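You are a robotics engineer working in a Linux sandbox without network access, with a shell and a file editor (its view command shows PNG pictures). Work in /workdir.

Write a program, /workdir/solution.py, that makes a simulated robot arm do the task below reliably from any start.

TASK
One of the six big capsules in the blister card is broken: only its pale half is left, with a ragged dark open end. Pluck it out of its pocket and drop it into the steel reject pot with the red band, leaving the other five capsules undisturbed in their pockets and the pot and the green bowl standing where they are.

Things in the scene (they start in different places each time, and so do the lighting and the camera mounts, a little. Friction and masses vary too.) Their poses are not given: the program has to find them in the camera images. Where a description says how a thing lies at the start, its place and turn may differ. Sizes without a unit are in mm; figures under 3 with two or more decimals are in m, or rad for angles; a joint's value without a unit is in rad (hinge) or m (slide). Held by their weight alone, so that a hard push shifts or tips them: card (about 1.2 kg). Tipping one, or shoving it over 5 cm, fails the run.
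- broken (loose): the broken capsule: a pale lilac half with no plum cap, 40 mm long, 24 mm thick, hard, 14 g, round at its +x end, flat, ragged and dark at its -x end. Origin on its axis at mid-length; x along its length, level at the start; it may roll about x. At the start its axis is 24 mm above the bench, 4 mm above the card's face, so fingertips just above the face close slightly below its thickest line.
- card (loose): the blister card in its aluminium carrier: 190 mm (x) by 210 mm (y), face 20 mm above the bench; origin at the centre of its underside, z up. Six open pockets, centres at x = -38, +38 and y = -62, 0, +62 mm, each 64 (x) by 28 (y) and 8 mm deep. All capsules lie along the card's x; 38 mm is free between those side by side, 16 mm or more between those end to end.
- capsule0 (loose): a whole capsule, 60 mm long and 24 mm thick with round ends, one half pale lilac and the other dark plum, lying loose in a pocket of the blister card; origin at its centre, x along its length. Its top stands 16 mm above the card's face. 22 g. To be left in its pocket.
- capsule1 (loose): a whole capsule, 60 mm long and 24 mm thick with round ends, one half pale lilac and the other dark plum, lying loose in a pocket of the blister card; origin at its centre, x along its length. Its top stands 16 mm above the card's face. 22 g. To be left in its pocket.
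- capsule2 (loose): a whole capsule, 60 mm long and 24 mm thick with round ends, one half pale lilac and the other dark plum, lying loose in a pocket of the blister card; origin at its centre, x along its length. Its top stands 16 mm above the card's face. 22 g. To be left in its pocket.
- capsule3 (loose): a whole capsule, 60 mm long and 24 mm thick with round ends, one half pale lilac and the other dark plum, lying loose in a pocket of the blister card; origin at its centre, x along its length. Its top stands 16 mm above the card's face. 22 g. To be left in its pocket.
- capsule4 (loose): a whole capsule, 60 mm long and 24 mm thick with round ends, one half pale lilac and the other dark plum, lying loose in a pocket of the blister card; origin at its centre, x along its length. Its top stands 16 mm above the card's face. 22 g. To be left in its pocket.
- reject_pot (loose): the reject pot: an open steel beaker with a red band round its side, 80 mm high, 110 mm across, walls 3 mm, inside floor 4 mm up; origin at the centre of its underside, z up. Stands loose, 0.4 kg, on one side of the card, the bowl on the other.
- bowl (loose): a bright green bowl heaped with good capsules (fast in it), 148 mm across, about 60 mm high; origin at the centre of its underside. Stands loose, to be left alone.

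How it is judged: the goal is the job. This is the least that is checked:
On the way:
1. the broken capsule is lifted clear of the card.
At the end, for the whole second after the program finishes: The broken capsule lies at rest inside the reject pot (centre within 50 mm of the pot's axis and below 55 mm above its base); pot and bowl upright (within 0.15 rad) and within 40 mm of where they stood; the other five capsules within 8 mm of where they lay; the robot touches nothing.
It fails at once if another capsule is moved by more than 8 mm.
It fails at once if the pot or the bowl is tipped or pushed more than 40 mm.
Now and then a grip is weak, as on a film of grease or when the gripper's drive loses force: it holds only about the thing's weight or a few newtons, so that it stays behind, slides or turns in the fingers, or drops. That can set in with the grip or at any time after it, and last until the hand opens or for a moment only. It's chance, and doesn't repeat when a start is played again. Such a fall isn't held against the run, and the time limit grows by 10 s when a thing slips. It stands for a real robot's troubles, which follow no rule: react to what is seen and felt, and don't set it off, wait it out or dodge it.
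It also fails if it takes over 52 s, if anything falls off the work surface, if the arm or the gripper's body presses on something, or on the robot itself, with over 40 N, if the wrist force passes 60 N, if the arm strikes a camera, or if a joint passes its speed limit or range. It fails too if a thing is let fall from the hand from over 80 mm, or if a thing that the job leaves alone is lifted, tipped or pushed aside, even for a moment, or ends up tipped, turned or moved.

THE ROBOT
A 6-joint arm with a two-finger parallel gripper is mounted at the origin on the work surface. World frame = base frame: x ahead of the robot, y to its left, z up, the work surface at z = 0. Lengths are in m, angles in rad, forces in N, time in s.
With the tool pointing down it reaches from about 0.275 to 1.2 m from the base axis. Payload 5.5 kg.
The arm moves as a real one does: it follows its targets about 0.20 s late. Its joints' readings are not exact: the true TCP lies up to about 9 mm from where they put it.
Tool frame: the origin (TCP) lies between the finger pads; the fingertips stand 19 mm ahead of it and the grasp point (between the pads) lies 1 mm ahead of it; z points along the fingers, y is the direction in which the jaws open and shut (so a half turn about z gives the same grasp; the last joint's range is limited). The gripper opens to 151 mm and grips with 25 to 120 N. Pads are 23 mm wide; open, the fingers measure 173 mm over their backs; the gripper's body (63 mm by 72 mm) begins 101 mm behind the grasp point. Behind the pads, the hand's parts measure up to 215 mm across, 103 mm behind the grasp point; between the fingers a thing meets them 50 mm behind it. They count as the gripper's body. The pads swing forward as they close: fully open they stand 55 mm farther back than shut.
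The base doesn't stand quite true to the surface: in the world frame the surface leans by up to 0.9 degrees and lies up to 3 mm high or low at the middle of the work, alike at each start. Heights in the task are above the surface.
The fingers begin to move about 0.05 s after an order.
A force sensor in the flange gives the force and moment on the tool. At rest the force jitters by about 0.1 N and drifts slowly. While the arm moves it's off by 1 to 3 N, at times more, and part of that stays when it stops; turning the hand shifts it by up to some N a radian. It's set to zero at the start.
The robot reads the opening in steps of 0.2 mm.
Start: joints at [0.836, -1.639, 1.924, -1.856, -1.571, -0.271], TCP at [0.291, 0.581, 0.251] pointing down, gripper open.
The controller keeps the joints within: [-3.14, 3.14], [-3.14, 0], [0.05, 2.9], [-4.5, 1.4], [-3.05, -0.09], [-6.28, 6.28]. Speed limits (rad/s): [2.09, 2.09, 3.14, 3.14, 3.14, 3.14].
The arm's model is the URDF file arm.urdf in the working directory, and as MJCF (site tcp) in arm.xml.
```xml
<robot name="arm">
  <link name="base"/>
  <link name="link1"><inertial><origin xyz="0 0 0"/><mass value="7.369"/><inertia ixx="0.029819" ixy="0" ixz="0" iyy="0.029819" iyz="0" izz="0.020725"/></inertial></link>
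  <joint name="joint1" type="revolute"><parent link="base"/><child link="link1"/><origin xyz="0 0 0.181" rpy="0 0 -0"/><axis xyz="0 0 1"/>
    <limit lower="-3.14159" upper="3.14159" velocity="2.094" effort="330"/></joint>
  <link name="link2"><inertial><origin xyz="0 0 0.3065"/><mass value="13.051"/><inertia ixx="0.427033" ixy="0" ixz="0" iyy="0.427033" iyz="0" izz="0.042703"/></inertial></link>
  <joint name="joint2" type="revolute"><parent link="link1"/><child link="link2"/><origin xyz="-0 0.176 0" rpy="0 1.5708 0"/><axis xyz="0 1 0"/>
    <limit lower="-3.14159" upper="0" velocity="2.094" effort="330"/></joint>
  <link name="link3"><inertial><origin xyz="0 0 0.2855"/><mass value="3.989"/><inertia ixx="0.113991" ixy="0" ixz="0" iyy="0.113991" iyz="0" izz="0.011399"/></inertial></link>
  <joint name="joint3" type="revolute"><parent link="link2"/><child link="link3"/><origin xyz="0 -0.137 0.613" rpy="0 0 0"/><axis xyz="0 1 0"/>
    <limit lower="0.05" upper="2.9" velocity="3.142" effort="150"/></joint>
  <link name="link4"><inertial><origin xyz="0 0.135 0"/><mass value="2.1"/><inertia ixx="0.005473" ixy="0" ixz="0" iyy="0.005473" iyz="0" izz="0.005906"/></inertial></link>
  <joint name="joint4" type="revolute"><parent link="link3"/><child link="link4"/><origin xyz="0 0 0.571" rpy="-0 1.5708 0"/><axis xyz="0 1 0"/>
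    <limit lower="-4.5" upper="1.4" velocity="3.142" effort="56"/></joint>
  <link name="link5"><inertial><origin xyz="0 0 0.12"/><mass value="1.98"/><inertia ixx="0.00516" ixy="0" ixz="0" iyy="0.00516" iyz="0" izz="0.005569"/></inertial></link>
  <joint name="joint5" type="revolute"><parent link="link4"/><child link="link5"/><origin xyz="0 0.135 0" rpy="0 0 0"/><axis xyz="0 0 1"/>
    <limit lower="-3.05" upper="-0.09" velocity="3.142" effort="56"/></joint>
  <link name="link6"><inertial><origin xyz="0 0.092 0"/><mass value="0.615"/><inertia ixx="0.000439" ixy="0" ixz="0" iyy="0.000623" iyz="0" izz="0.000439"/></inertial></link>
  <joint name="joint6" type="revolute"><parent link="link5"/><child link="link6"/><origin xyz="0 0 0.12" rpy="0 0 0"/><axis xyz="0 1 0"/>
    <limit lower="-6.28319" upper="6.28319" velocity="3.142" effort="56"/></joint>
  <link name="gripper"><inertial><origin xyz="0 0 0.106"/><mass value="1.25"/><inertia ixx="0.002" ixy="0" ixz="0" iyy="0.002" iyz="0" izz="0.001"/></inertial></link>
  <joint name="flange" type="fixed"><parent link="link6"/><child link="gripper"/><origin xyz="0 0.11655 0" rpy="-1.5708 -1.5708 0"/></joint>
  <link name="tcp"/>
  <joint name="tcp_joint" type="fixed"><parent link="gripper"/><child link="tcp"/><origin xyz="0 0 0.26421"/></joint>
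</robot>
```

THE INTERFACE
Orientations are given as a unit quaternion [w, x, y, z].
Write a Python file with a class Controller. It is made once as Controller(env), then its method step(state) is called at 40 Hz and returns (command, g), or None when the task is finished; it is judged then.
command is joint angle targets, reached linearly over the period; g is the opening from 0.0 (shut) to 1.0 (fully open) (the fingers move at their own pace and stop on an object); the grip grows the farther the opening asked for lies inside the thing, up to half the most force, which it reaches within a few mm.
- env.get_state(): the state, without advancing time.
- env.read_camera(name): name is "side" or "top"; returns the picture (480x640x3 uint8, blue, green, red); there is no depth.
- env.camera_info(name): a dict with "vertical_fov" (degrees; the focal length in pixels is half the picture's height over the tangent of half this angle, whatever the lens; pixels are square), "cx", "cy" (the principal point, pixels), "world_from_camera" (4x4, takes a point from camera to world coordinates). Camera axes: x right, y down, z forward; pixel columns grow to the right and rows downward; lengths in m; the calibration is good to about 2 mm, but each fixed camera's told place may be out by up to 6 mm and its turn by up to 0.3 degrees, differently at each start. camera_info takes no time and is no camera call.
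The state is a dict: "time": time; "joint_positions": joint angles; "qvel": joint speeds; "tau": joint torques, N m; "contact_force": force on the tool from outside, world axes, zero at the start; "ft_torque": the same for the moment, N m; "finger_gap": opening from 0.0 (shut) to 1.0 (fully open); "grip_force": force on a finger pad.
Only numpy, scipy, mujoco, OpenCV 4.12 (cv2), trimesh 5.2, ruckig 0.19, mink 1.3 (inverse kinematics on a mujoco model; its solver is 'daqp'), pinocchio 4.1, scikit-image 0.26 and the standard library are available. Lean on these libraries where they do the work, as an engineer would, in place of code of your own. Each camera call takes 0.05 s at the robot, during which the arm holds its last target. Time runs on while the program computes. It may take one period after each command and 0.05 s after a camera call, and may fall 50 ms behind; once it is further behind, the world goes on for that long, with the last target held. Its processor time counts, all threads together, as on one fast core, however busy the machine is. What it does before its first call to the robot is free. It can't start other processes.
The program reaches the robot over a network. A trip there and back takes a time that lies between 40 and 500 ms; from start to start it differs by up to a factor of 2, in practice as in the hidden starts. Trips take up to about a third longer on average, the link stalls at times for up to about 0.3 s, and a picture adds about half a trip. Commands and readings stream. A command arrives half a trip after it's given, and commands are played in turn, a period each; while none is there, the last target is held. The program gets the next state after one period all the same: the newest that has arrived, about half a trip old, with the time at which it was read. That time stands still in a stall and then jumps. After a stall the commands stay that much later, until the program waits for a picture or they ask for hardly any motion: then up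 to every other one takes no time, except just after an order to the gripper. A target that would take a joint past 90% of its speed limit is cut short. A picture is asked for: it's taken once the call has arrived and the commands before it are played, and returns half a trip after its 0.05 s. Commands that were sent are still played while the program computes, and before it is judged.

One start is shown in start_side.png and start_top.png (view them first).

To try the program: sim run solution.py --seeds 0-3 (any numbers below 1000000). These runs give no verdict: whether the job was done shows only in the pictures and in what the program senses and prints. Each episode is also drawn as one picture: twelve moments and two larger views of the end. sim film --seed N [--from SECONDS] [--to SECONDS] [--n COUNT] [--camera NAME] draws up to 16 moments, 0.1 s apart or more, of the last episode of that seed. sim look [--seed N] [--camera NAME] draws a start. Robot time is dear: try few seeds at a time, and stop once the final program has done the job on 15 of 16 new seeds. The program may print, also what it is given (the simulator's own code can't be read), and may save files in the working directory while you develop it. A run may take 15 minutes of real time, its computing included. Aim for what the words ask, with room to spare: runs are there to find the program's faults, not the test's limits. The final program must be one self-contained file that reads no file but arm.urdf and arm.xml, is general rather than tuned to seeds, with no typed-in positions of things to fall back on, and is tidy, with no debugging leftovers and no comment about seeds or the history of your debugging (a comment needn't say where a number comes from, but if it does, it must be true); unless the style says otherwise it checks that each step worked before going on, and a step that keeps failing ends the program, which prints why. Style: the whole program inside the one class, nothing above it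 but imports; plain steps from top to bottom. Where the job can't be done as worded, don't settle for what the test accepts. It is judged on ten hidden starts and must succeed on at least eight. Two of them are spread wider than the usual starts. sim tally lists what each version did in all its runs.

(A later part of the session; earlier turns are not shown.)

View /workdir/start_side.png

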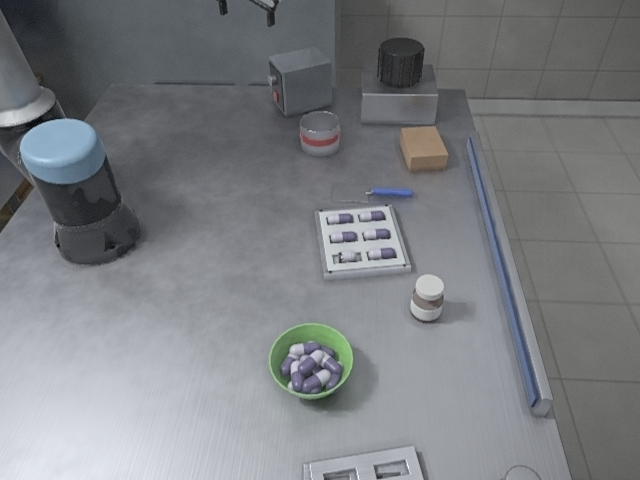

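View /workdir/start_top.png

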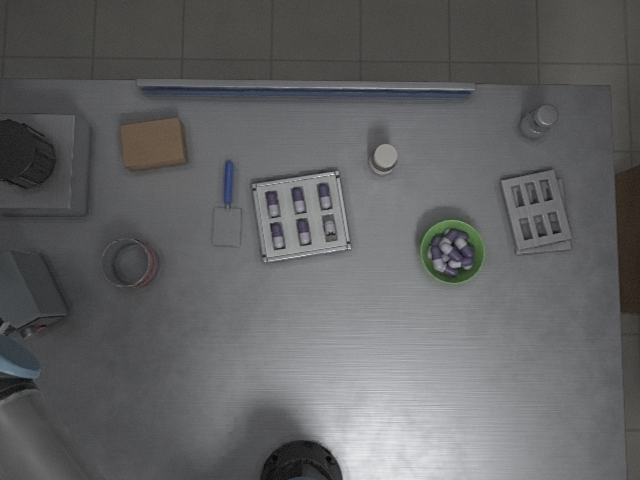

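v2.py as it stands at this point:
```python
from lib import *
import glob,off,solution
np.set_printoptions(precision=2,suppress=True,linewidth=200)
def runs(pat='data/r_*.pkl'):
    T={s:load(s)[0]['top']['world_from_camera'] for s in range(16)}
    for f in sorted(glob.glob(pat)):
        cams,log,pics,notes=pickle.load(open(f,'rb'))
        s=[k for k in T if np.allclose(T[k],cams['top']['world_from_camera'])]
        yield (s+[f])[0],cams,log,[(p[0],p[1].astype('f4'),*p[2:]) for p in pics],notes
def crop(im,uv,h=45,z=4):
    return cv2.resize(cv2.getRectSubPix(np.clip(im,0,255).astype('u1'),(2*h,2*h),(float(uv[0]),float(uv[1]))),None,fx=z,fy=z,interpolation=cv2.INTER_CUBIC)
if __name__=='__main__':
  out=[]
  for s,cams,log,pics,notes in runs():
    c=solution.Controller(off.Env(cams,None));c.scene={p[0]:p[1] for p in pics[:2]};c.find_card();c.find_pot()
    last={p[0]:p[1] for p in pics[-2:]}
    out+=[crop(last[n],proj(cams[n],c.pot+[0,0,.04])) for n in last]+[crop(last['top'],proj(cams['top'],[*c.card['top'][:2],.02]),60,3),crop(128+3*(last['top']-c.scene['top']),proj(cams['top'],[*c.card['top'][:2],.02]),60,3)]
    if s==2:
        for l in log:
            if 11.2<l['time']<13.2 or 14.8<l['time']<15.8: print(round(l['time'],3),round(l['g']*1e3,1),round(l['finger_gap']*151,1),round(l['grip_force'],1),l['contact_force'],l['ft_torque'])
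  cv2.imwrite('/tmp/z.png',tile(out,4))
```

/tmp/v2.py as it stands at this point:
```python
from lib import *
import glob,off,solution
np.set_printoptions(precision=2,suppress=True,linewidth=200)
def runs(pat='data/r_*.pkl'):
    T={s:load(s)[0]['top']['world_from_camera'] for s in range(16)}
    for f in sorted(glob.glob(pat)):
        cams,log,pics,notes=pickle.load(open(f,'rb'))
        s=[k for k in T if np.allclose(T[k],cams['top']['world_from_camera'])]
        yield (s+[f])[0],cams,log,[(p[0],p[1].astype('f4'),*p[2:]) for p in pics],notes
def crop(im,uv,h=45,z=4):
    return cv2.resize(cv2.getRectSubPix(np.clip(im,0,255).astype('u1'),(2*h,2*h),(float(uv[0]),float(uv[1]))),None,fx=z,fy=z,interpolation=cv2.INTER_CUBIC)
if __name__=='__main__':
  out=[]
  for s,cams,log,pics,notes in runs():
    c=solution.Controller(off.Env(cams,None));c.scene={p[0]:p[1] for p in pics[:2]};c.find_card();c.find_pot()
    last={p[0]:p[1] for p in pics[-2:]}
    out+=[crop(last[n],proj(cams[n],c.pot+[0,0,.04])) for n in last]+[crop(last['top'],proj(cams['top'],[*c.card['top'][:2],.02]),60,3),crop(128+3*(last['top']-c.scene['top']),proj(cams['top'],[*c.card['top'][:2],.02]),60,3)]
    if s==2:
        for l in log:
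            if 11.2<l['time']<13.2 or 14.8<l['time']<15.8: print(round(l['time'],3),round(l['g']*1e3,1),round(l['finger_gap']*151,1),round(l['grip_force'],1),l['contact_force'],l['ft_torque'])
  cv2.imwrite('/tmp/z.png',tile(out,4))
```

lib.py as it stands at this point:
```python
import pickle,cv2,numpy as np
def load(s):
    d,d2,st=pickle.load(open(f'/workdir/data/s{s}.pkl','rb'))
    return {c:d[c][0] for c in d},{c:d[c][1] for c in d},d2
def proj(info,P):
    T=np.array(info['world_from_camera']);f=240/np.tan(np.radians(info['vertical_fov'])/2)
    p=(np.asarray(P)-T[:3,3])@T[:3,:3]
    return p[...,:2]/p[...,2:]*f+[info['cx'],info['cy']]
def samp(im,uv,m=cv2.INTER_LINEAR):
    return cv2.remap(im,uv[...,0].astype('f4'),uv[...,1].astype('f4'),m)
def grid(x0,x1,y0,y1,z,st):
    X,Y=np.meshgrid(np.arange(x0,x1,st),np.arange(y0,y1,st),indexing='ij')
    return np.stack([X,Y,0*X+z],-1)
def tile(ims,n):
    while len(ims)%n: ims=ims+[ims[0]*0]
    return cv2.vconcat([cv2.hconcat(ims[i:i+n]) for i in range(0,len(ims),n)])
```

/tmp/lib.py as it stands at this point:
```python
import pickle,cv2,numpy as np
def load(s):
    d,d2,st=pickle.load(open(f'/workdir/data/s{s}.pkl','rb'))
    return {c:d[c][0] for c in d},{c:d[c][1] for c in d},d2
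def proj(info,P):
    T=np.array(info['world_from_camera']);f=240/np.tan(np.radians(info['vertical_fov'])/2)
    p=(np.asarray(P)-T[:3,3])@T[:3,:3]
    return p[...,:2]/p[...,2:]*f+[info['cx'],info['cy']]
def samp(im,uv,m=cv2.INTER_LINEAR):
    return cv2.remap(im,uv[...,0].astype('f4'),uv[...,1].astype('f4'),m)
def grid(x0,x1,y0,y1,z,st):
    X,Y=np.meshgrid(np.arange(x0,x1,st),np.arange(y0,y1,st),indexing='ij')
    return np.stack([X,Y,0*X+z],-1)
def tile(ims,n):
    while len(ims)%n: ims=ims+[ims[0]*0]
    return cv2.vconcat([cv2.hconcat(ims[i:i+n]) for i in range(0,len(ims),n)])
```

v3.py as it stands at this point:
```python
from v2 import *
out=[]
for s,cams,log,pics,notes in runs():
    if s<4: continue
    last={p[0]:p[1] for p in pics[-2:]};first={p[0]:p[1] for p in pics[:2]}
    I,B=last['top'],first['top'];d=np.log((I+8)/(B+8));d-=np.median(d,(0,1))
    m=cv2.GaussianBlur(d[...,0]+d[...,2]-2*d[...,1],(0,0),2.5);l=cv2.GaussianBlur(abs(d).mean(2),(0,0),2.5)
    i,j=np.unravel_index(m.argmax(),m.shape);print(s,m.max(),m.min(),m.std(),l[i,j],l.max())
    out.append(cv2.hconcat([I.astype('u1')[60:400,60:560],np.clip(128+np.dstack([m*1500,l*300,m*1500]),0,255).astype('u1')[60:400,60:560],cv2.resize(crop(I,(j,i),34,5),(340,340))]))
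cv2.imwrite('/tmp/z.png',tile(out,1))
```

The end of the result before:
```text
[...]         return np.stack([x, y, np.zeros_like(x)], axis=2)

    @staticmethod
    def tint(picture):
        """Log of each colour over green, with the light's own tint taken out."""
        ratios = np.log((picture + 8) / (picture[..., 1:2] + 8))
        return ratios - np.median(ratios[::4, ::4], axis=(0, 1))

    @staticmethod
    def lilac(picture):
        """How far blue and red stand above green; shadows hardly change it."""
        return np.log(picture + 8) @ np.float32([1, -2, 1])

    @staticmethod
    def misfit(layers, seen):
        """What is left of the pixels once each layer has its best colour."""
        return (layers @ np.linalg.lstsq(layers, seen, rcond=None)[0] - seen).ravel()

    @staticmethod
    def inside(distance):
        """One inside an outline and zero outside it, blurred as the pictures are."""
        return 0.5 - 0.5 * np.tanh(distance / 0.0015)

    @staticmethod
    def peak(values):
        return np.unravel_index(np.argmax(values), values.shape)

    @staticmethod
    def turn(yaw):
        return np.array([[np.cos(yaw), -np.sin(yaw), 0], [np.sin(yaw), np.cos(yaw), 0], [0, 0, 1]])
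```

```bash
cd /workdir; python - <<'E'
from v2 import *
a=[];b=[];d=[]
for pat in('data/old/r_*','data/r_*'):
  for s,cams,log,pics,notes in runs(pat):
    rel=[i for i in range(1,len(log)) if log[i-1]['g']==.008 and .02<log[i]['g']<.06 and .052<log[i]['cmd'][2]<.072]
    if not rel: continue
    i=rel[-1];j=i
    while log[j-1]['cmd'][2]>=log[j]['cmd'][2] and log[j]['cmd'][2]<log[i]['cmd'][2]+.0725:j-=1
    F=np.array([l['contact_force'] for l in log[j:i]]);a.append(np.linalg.norm(F-F[0],axis=1).max())
    cl=[l['ft_torque'][:2] for l in log if .0245<l['g']<.045 and .037<l['cmd'][2]<.047 and l['time']<14.5 and l['grip_force']<3]
    b.append(np.linalg.norm(np.array(cl)-cl[0],axis=1).max()/.3)
    c=solution.Controller(off.Env(cams,None));c.scene={p[0]:p[1] for p in pics[:2]};c.find_card();c.find_pot()
    last=[p for p in pics if p[0]=='top'][-1][1];c.take_picture=lambda n:last;c.wait=lambda t:iter(())
    try: next(c.watch_broken())
    except StopIteration as e: d.append((c.pot_distance(e.value[1]+c.top_to_side)+.055)*1e3)
print('force swing entering pot',np.array(a));print('side push closing',np.array(b));print('final off-axis mm',np.array(d).round())
E
```

```text
force swing entering pot [3.52 2.36 1.93 2.83 1.53 1.43 1.64 1.91 1.61 1.95 1.9  1.55 1.4  1.78 1.8  1.72 1.7 ]
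side push closing [0.07 0.07 0.1  0.09 0.11 0.09 0.07 0.14 0.1  0.11 0.15 3.81 0.11 0.09 0.09 0.09 0.09]
final off-axis mm [12. 10. 19. 11.  6.  6.  8. 20.  7. 19.  9. 10. 15. 14. 11. 20. 13.]
```

```bash
cd /workdir; md5sum solution.py; sim run solution.py --seeds 500-507 | grep -v drawn
```

```text
7d94b25c064400fcebdaf7f8e23b1d18  solution.py
seed 500: ran (27.56 s, 0.66 s of it while the program computed)
  peaks (forces smoothed over 0.04 s; joint_speed as a share of its limit): {'wrist_N': 11.03, 'joint_speed': 0.38}
  printed:
    Done: the broken capsule is seen at rest in the pot.
seed 501: ran (28.35 s, 0.56 s of it while the program computed)
  peaks (forces smoothed over 0.04 s; joint_speed as a share of its limit): {'wrist_N': 13.82, 'joint_speed': 0.57}
  printed:
    Done: the broken capsule is seen at rest in the pot.
seed 502: ran (28.73 s, 0.59 s of it while the program computed)
  peaks (forces smoothed over 0.04 s; joint_speed as a share of its limit): {'wrist_N': 14.48, 'joint_speed': 0.53}
  printed:
    Done: the broken capsule is seen at rest in the pot.
seed 503: ran (30.75 s, 0.58 s of it while the program computed)
  peaks (forces smoothed over 0.04 s; joint_speed as a share of its limit): {'wrist_N': 12.97, 'joint_speed': 0.55}
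  printed:
    At 13.8 s: the grip is weak.
    Done: the broken capsule is seen at rest in the pot.
seed 504: ran (28.27 s, 0.7 s of it while the program computed)
  peaks (forces smoothed over 0.04 s; joint_speed as a share of its limit): {'wrist_N': 8.53, 'joint_speed': 0.53}
  printed:
    Done: the broken capsule is seen at rest in the pot.
seed 505: ran (27.28 s, 0.97 s of it while the program computed)
  peaks (forces smoothed over 0.04 s; joint_speed as a share of its limit): {'wrist_N': 11.63, 'joint_speed': 0.51}
  printed:
    Done: the broken capsule is seen at rest in the pot.
seed 506: ran (27.71 s, 0.47 s of it while the program computed)
  peaks (forces smoothed over 0.04 s; joint_speed as a share of its limit): {'wrist_N': 15.46, 'joint_speed': 0.55}
  printed:
    Done: the broken capsule is seen at rest in the pot.
seed 507: ran (29.02 s, 0.67 s of it while the program computed)
  peaks (forces smoothed over 0.04 s; joint_speed as a share of its limit): {'wrist_N': 17.22, 'joint_speed': 0.56}
  printed:
    Done: the broken capsule is seen at rest in the pot.
8 run
```

```bash
cd /workdir; sim run solution.py --seeds 508-515 | grep -v drawn
for s in $(seq 500 515); do p=$(sim look --seed $s --camera top | awk '{print $2}'); mv $p data/look_${s}_top.png; done
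python - <<'E'
import cv2,glob,numpy as np
from lib import tile
out=[]
for s in range(500,516):
    f=cv2.imread(glob.glob(f'pics/film_*_{s}.png')[0])[675:1125,:600]
    a=cv2.resize(cv2.imread(f'data/look_{s}_top.png'),(600,450),interpolation=cv2.INTER_AREA)
    d=np.clip(128+2*(cv2.GaussianBlur(f.astype('f4'),(0,0),.7)-cv2.GaussianBlur(a.astype('f4'),(0,0),.7)),0,255).astype('u1')
    o=cv2.hconcat([f[120:340,60:510],d[120:340,60:510]]);cv2.putText(o,str(s),(4,16),0,.6,(0,255,255),2);out.append(o)
cv2.imwrite('/tmp/z.png',tile(out,2))
E
```

View /tmp/z.png

```text
seed 508: ran (28.22 s, 0.61 s of it while the program computed)
  peaks (forces smoothed over 0.04 s; joint_speed as a share of its limit): {'wrist_N': 14.13, 'joint_speed': 0.53}
  printed:
    Done: the broken capsule is seen at rest in the pot.
seed 509: ran (28.79 s, 0.54 s of it while the program computed)
  peaks (forces smoothed over 0.04 s; joint_speed as a share of its limit): {'wrist_N': 11.42, 'joint_speed': 0.57}
  printed:
    Done: the broken capsule is seen at rest in the pot.
seed 510: ran (26.0 s, 0.66 s of it while the program computed)
  peaks (forces smoothed over 0.04 s; joint_speed as a share of its limit): {'wrist_N': 12.09, 'joint_speed': 0.54}
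  printed:
    Done: the broken capsule is seen at rest in the pot.
seed 511: ran (30.27 s, 0.55 s of it while the program computed)
  peaks (forces smoothed over 0.04 s; joint_speed as a share of its limit): {'wrist_N': 10.51, 'joint_speed': 0.54}
  printed:
    Done: the broken capsule is seen at rest in the pot.
seed 512: ran (27.21 s, 0.64 s of it while the program computed)
  peaks (forces smoothed over 0.04 s; joint_speed as a share of its limit): {'wrist_N': 7.9, 'joint_speed': 0.54}
  printed:
    Done: the broken capsule is seen at rest in the pot.
seed 513: ran (27.12 s, 0.45 s of it while the program computed)
  peaks (forces smoothed over 0.04 s; joint_speed as a share of its limit): {'wrist_N': 16.8, 'joint_speed': 0.47}
  printed:
    Done: the broken capsule is seen at rest in the pot.
seed 514: ran (27.2 s, 0.44 s of it while the program computed)
  peaks (forces smoothed over 0.04 s; joint_speed as a share of its limit): {'wrist_N': 11.38, 'joint_speed': 0.71}
  printed:
    Done: the broken capsule is seen at rest in the pot.
seed 515: ran (26.62 s, 0.67 s of it while the program computed)
  peaks (forces smoothed over 0.04 s; joint_speed as a share of its limit): {'wrist_N': 14.52, 'joint_speed': 0.55}
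  printed:
    Done: the broken capsule is seen at rest in the pot.
8 run
```

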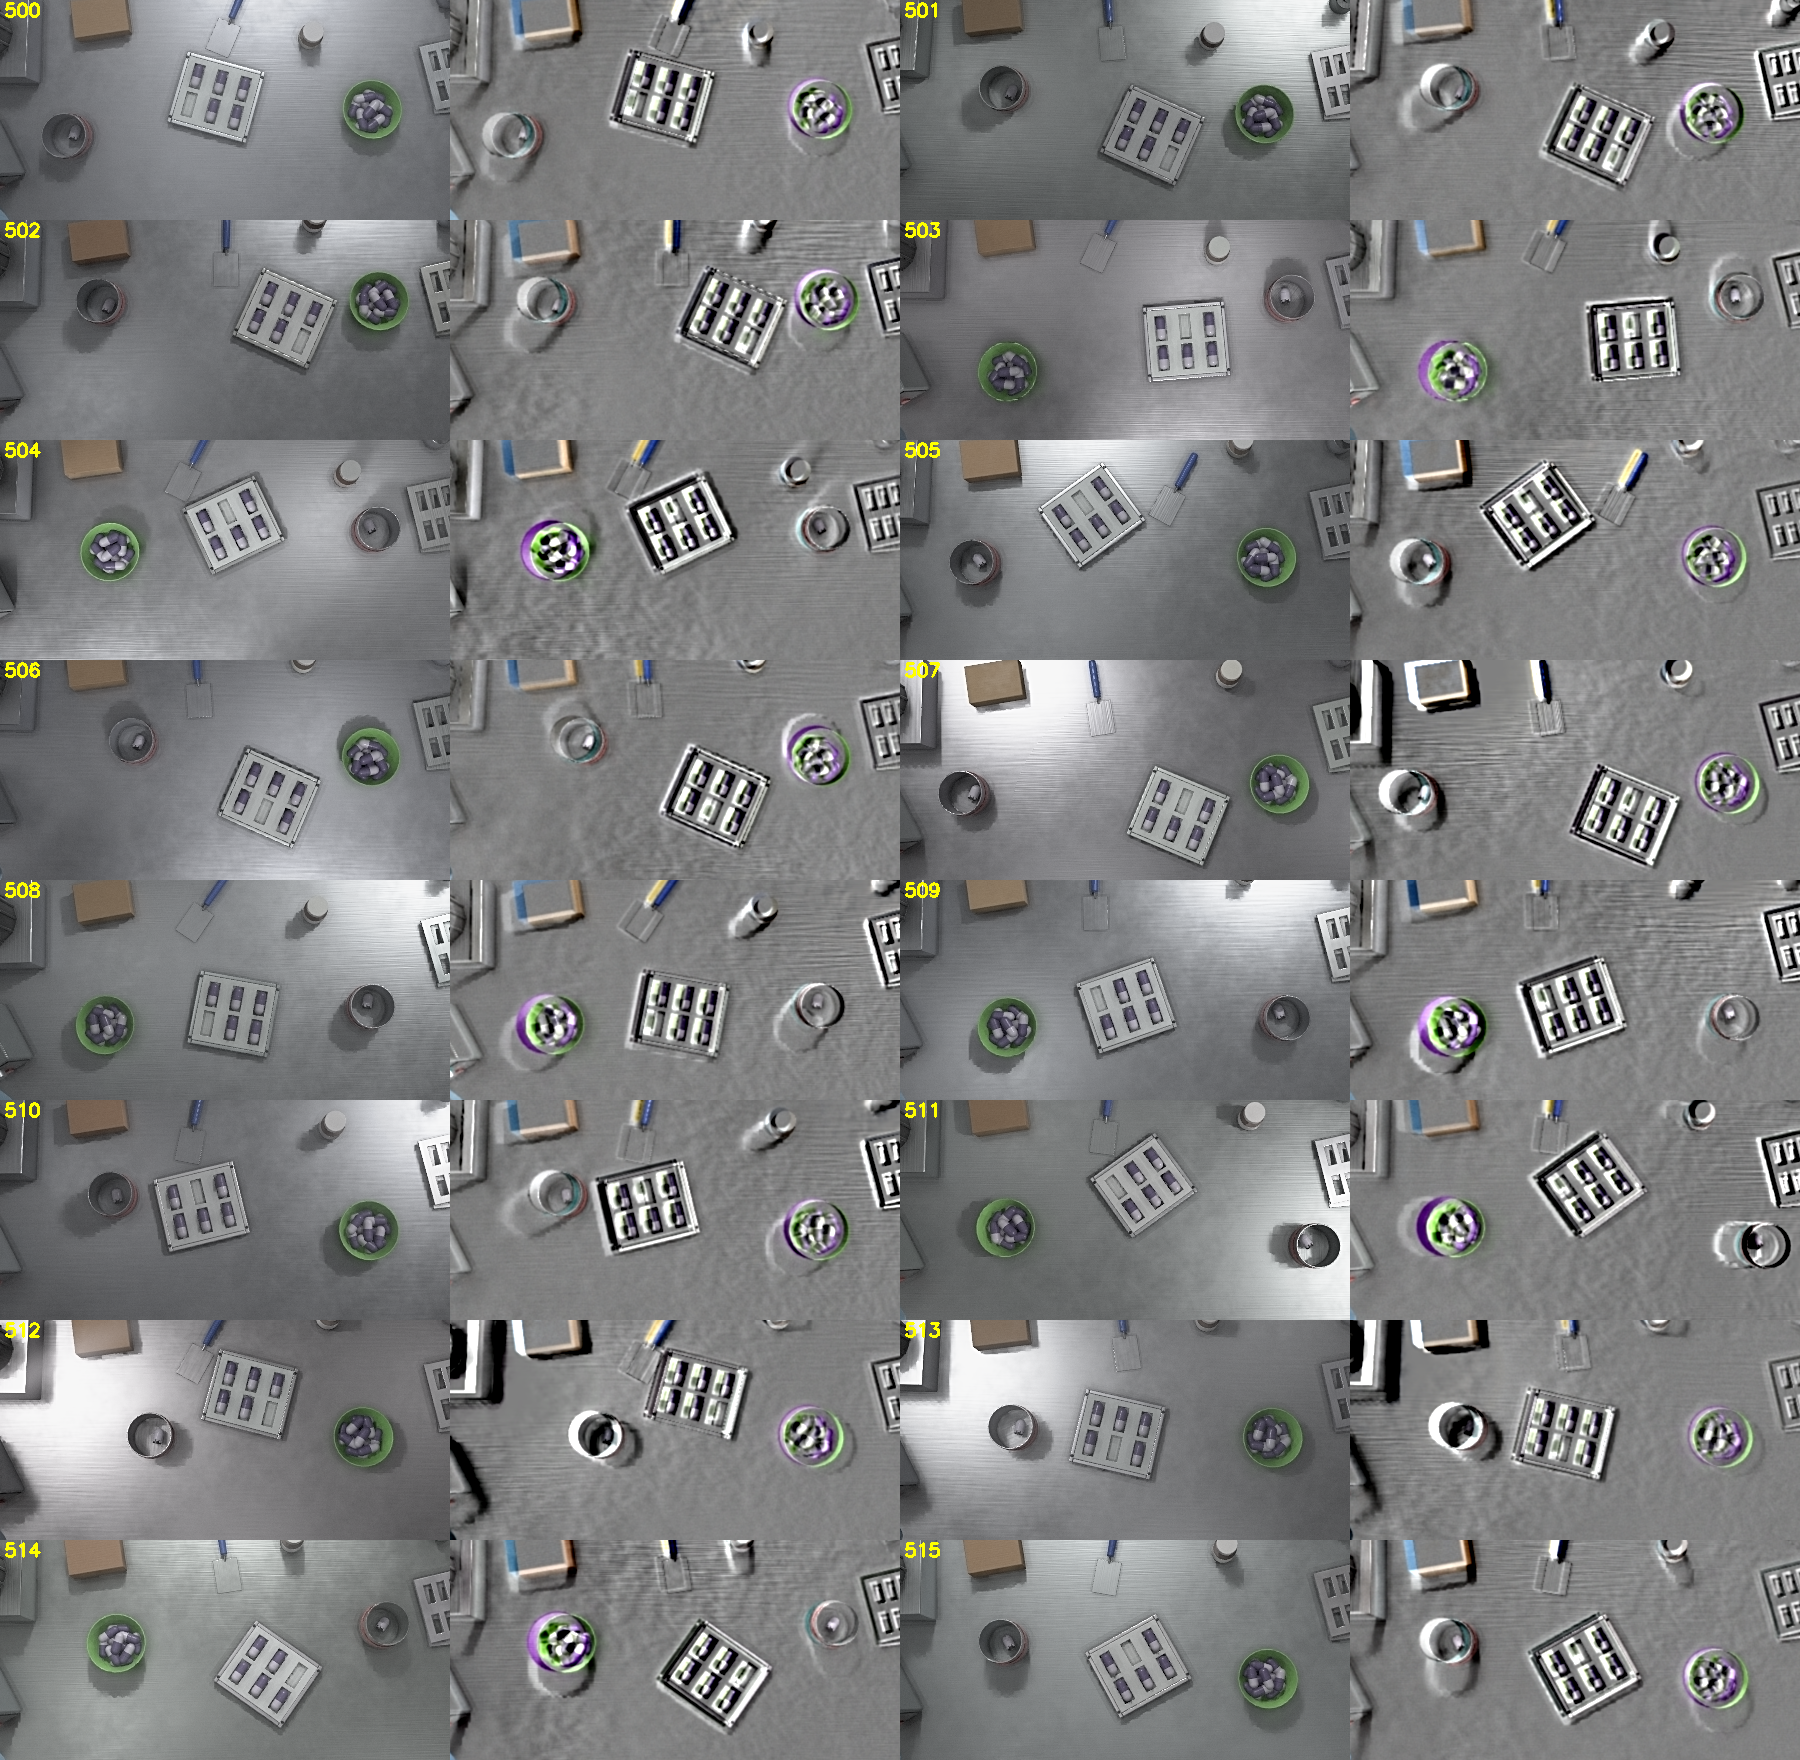

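```bash
cd /workdir; for s in $(seq 500 515); do p=$(sim film --seed $s --n 4 --camera top | awk '{print $2}'); cp $p data/ends_$s.png; done
python - <<'E'
import cv2,glob,numpy as np
from lib import tile
out=[]
for s in range(500,516):
    f=cv2.imread(f'data/ends_{s}.png');a,b=[cv2.GaussianBlur(x.astype('f4'),(0,0),.7) for x in(f[:450,:600],f[450:900,600:])]
    d=np.clip(128+2*(b-a),0,255).astype('u1')[120:340,60:510].copy();cv2.putText(d,str(s),(4,16),0,.6,(0,255,255),2);out.append(d)
cv2.imwrite('/tmp/z.png',tile(out,4))
E
md5sum solution.py; sim tally | tail -30
```

View /tmp/z.png

```text
7d94b25c064400fcebdaf7f8e23b1d18  solution.py
versions 1-1: 2 runs
version 2, probe.py: 14 runs, on seeds 2-15; peak wrist force 0 N, highest fall 0 mm, largest shift of a thing to be left alone 0 mm
version 3, exp1.py: 2 runs, on seeds 0-1; peak wrist force 25 N, highest fall 0 mm, largest shift of a thing to be left alone 1 mm
version 4, exp2.py: 1 runs, on seeds 14; peak wrist force 2 N, highest fall 0 mm, largest shift of a thing to be left alone 0 mm
version 5, dev.py: 4 runs, on seeds 0-3; peak wrist force 18 N, highest fall 17 mm, largest shift of a thing to be left alone 1 mm
version 6, dev.py: 3 runs, on seeds 4-6; peak wrist force 20 N, highest fall 37 mm, largest shift of a thing to be left alone 1 mm
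version 7, dev.py: 4 runs, on seeds 7-10; peak wrist force 20 N, highest fall 89 mm, largest shift of a thing to be left alone 3 mm
version 8, dev.py: 5 runs, on seeds 11-15; peak wrist force 35 N, highest fall 88 mm, largest shift of a thing to be left alone 1 mm
version 9, dev.py: 4 runs, on seeds 40-41,46,48; peak wrist force 15 N, highest fall 22 mm, largest shift of a thing to be left alone 1 mm
version 10, dev.py: 3 runs, on seeds 17-18,21; peak wrist force 60 N, highest fall 58 mm, largest shift of a thing to be left alone 5 mm
version 11, dev.py: 1 runs, on seeds 20; peak wrist force 12 N, highest fall 37 mm, largest shift of a thing to be left alone 0 mm
version 12, dev.py: 1 runs, on seeds 18; peak wrist force 14 N, highest fall 50 mm, largest shift of a thing to be left alone 1 mm
version 13, solution.py as it stands: 16 runs, on seeds 500-515; peak wrist force 17 N, highest fall 22 mm, largest shift of a thing to be left alone 1 mm
```

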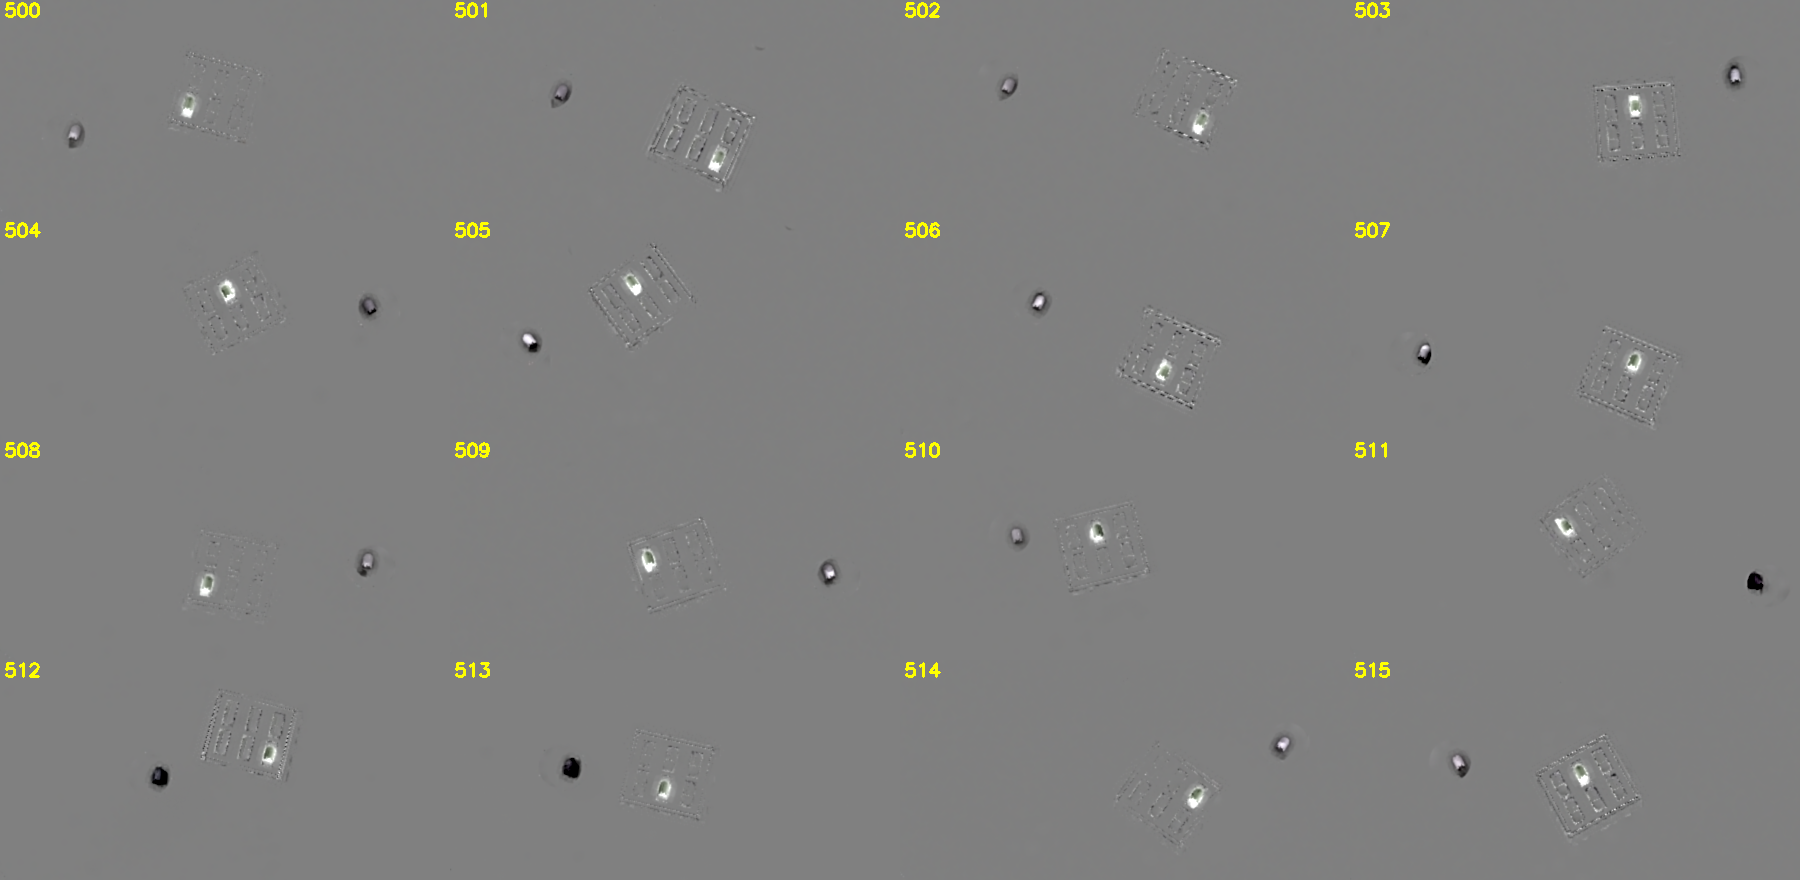

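```bash
cd /workdir; mkdir -p devfiles; for f in *.py *.txt data; do [ "$f" != solution.py ] && mv "$f" devfiles/; done; rm -rf __pycache__; ls; md5sum solution.py
```

```text
arm.urdf
arm.xml
devfiles
pics
solution.py
start_side.png
start_top.png
7d94b25c064400fcebdaf7f8e23b1d18  solution.py
```

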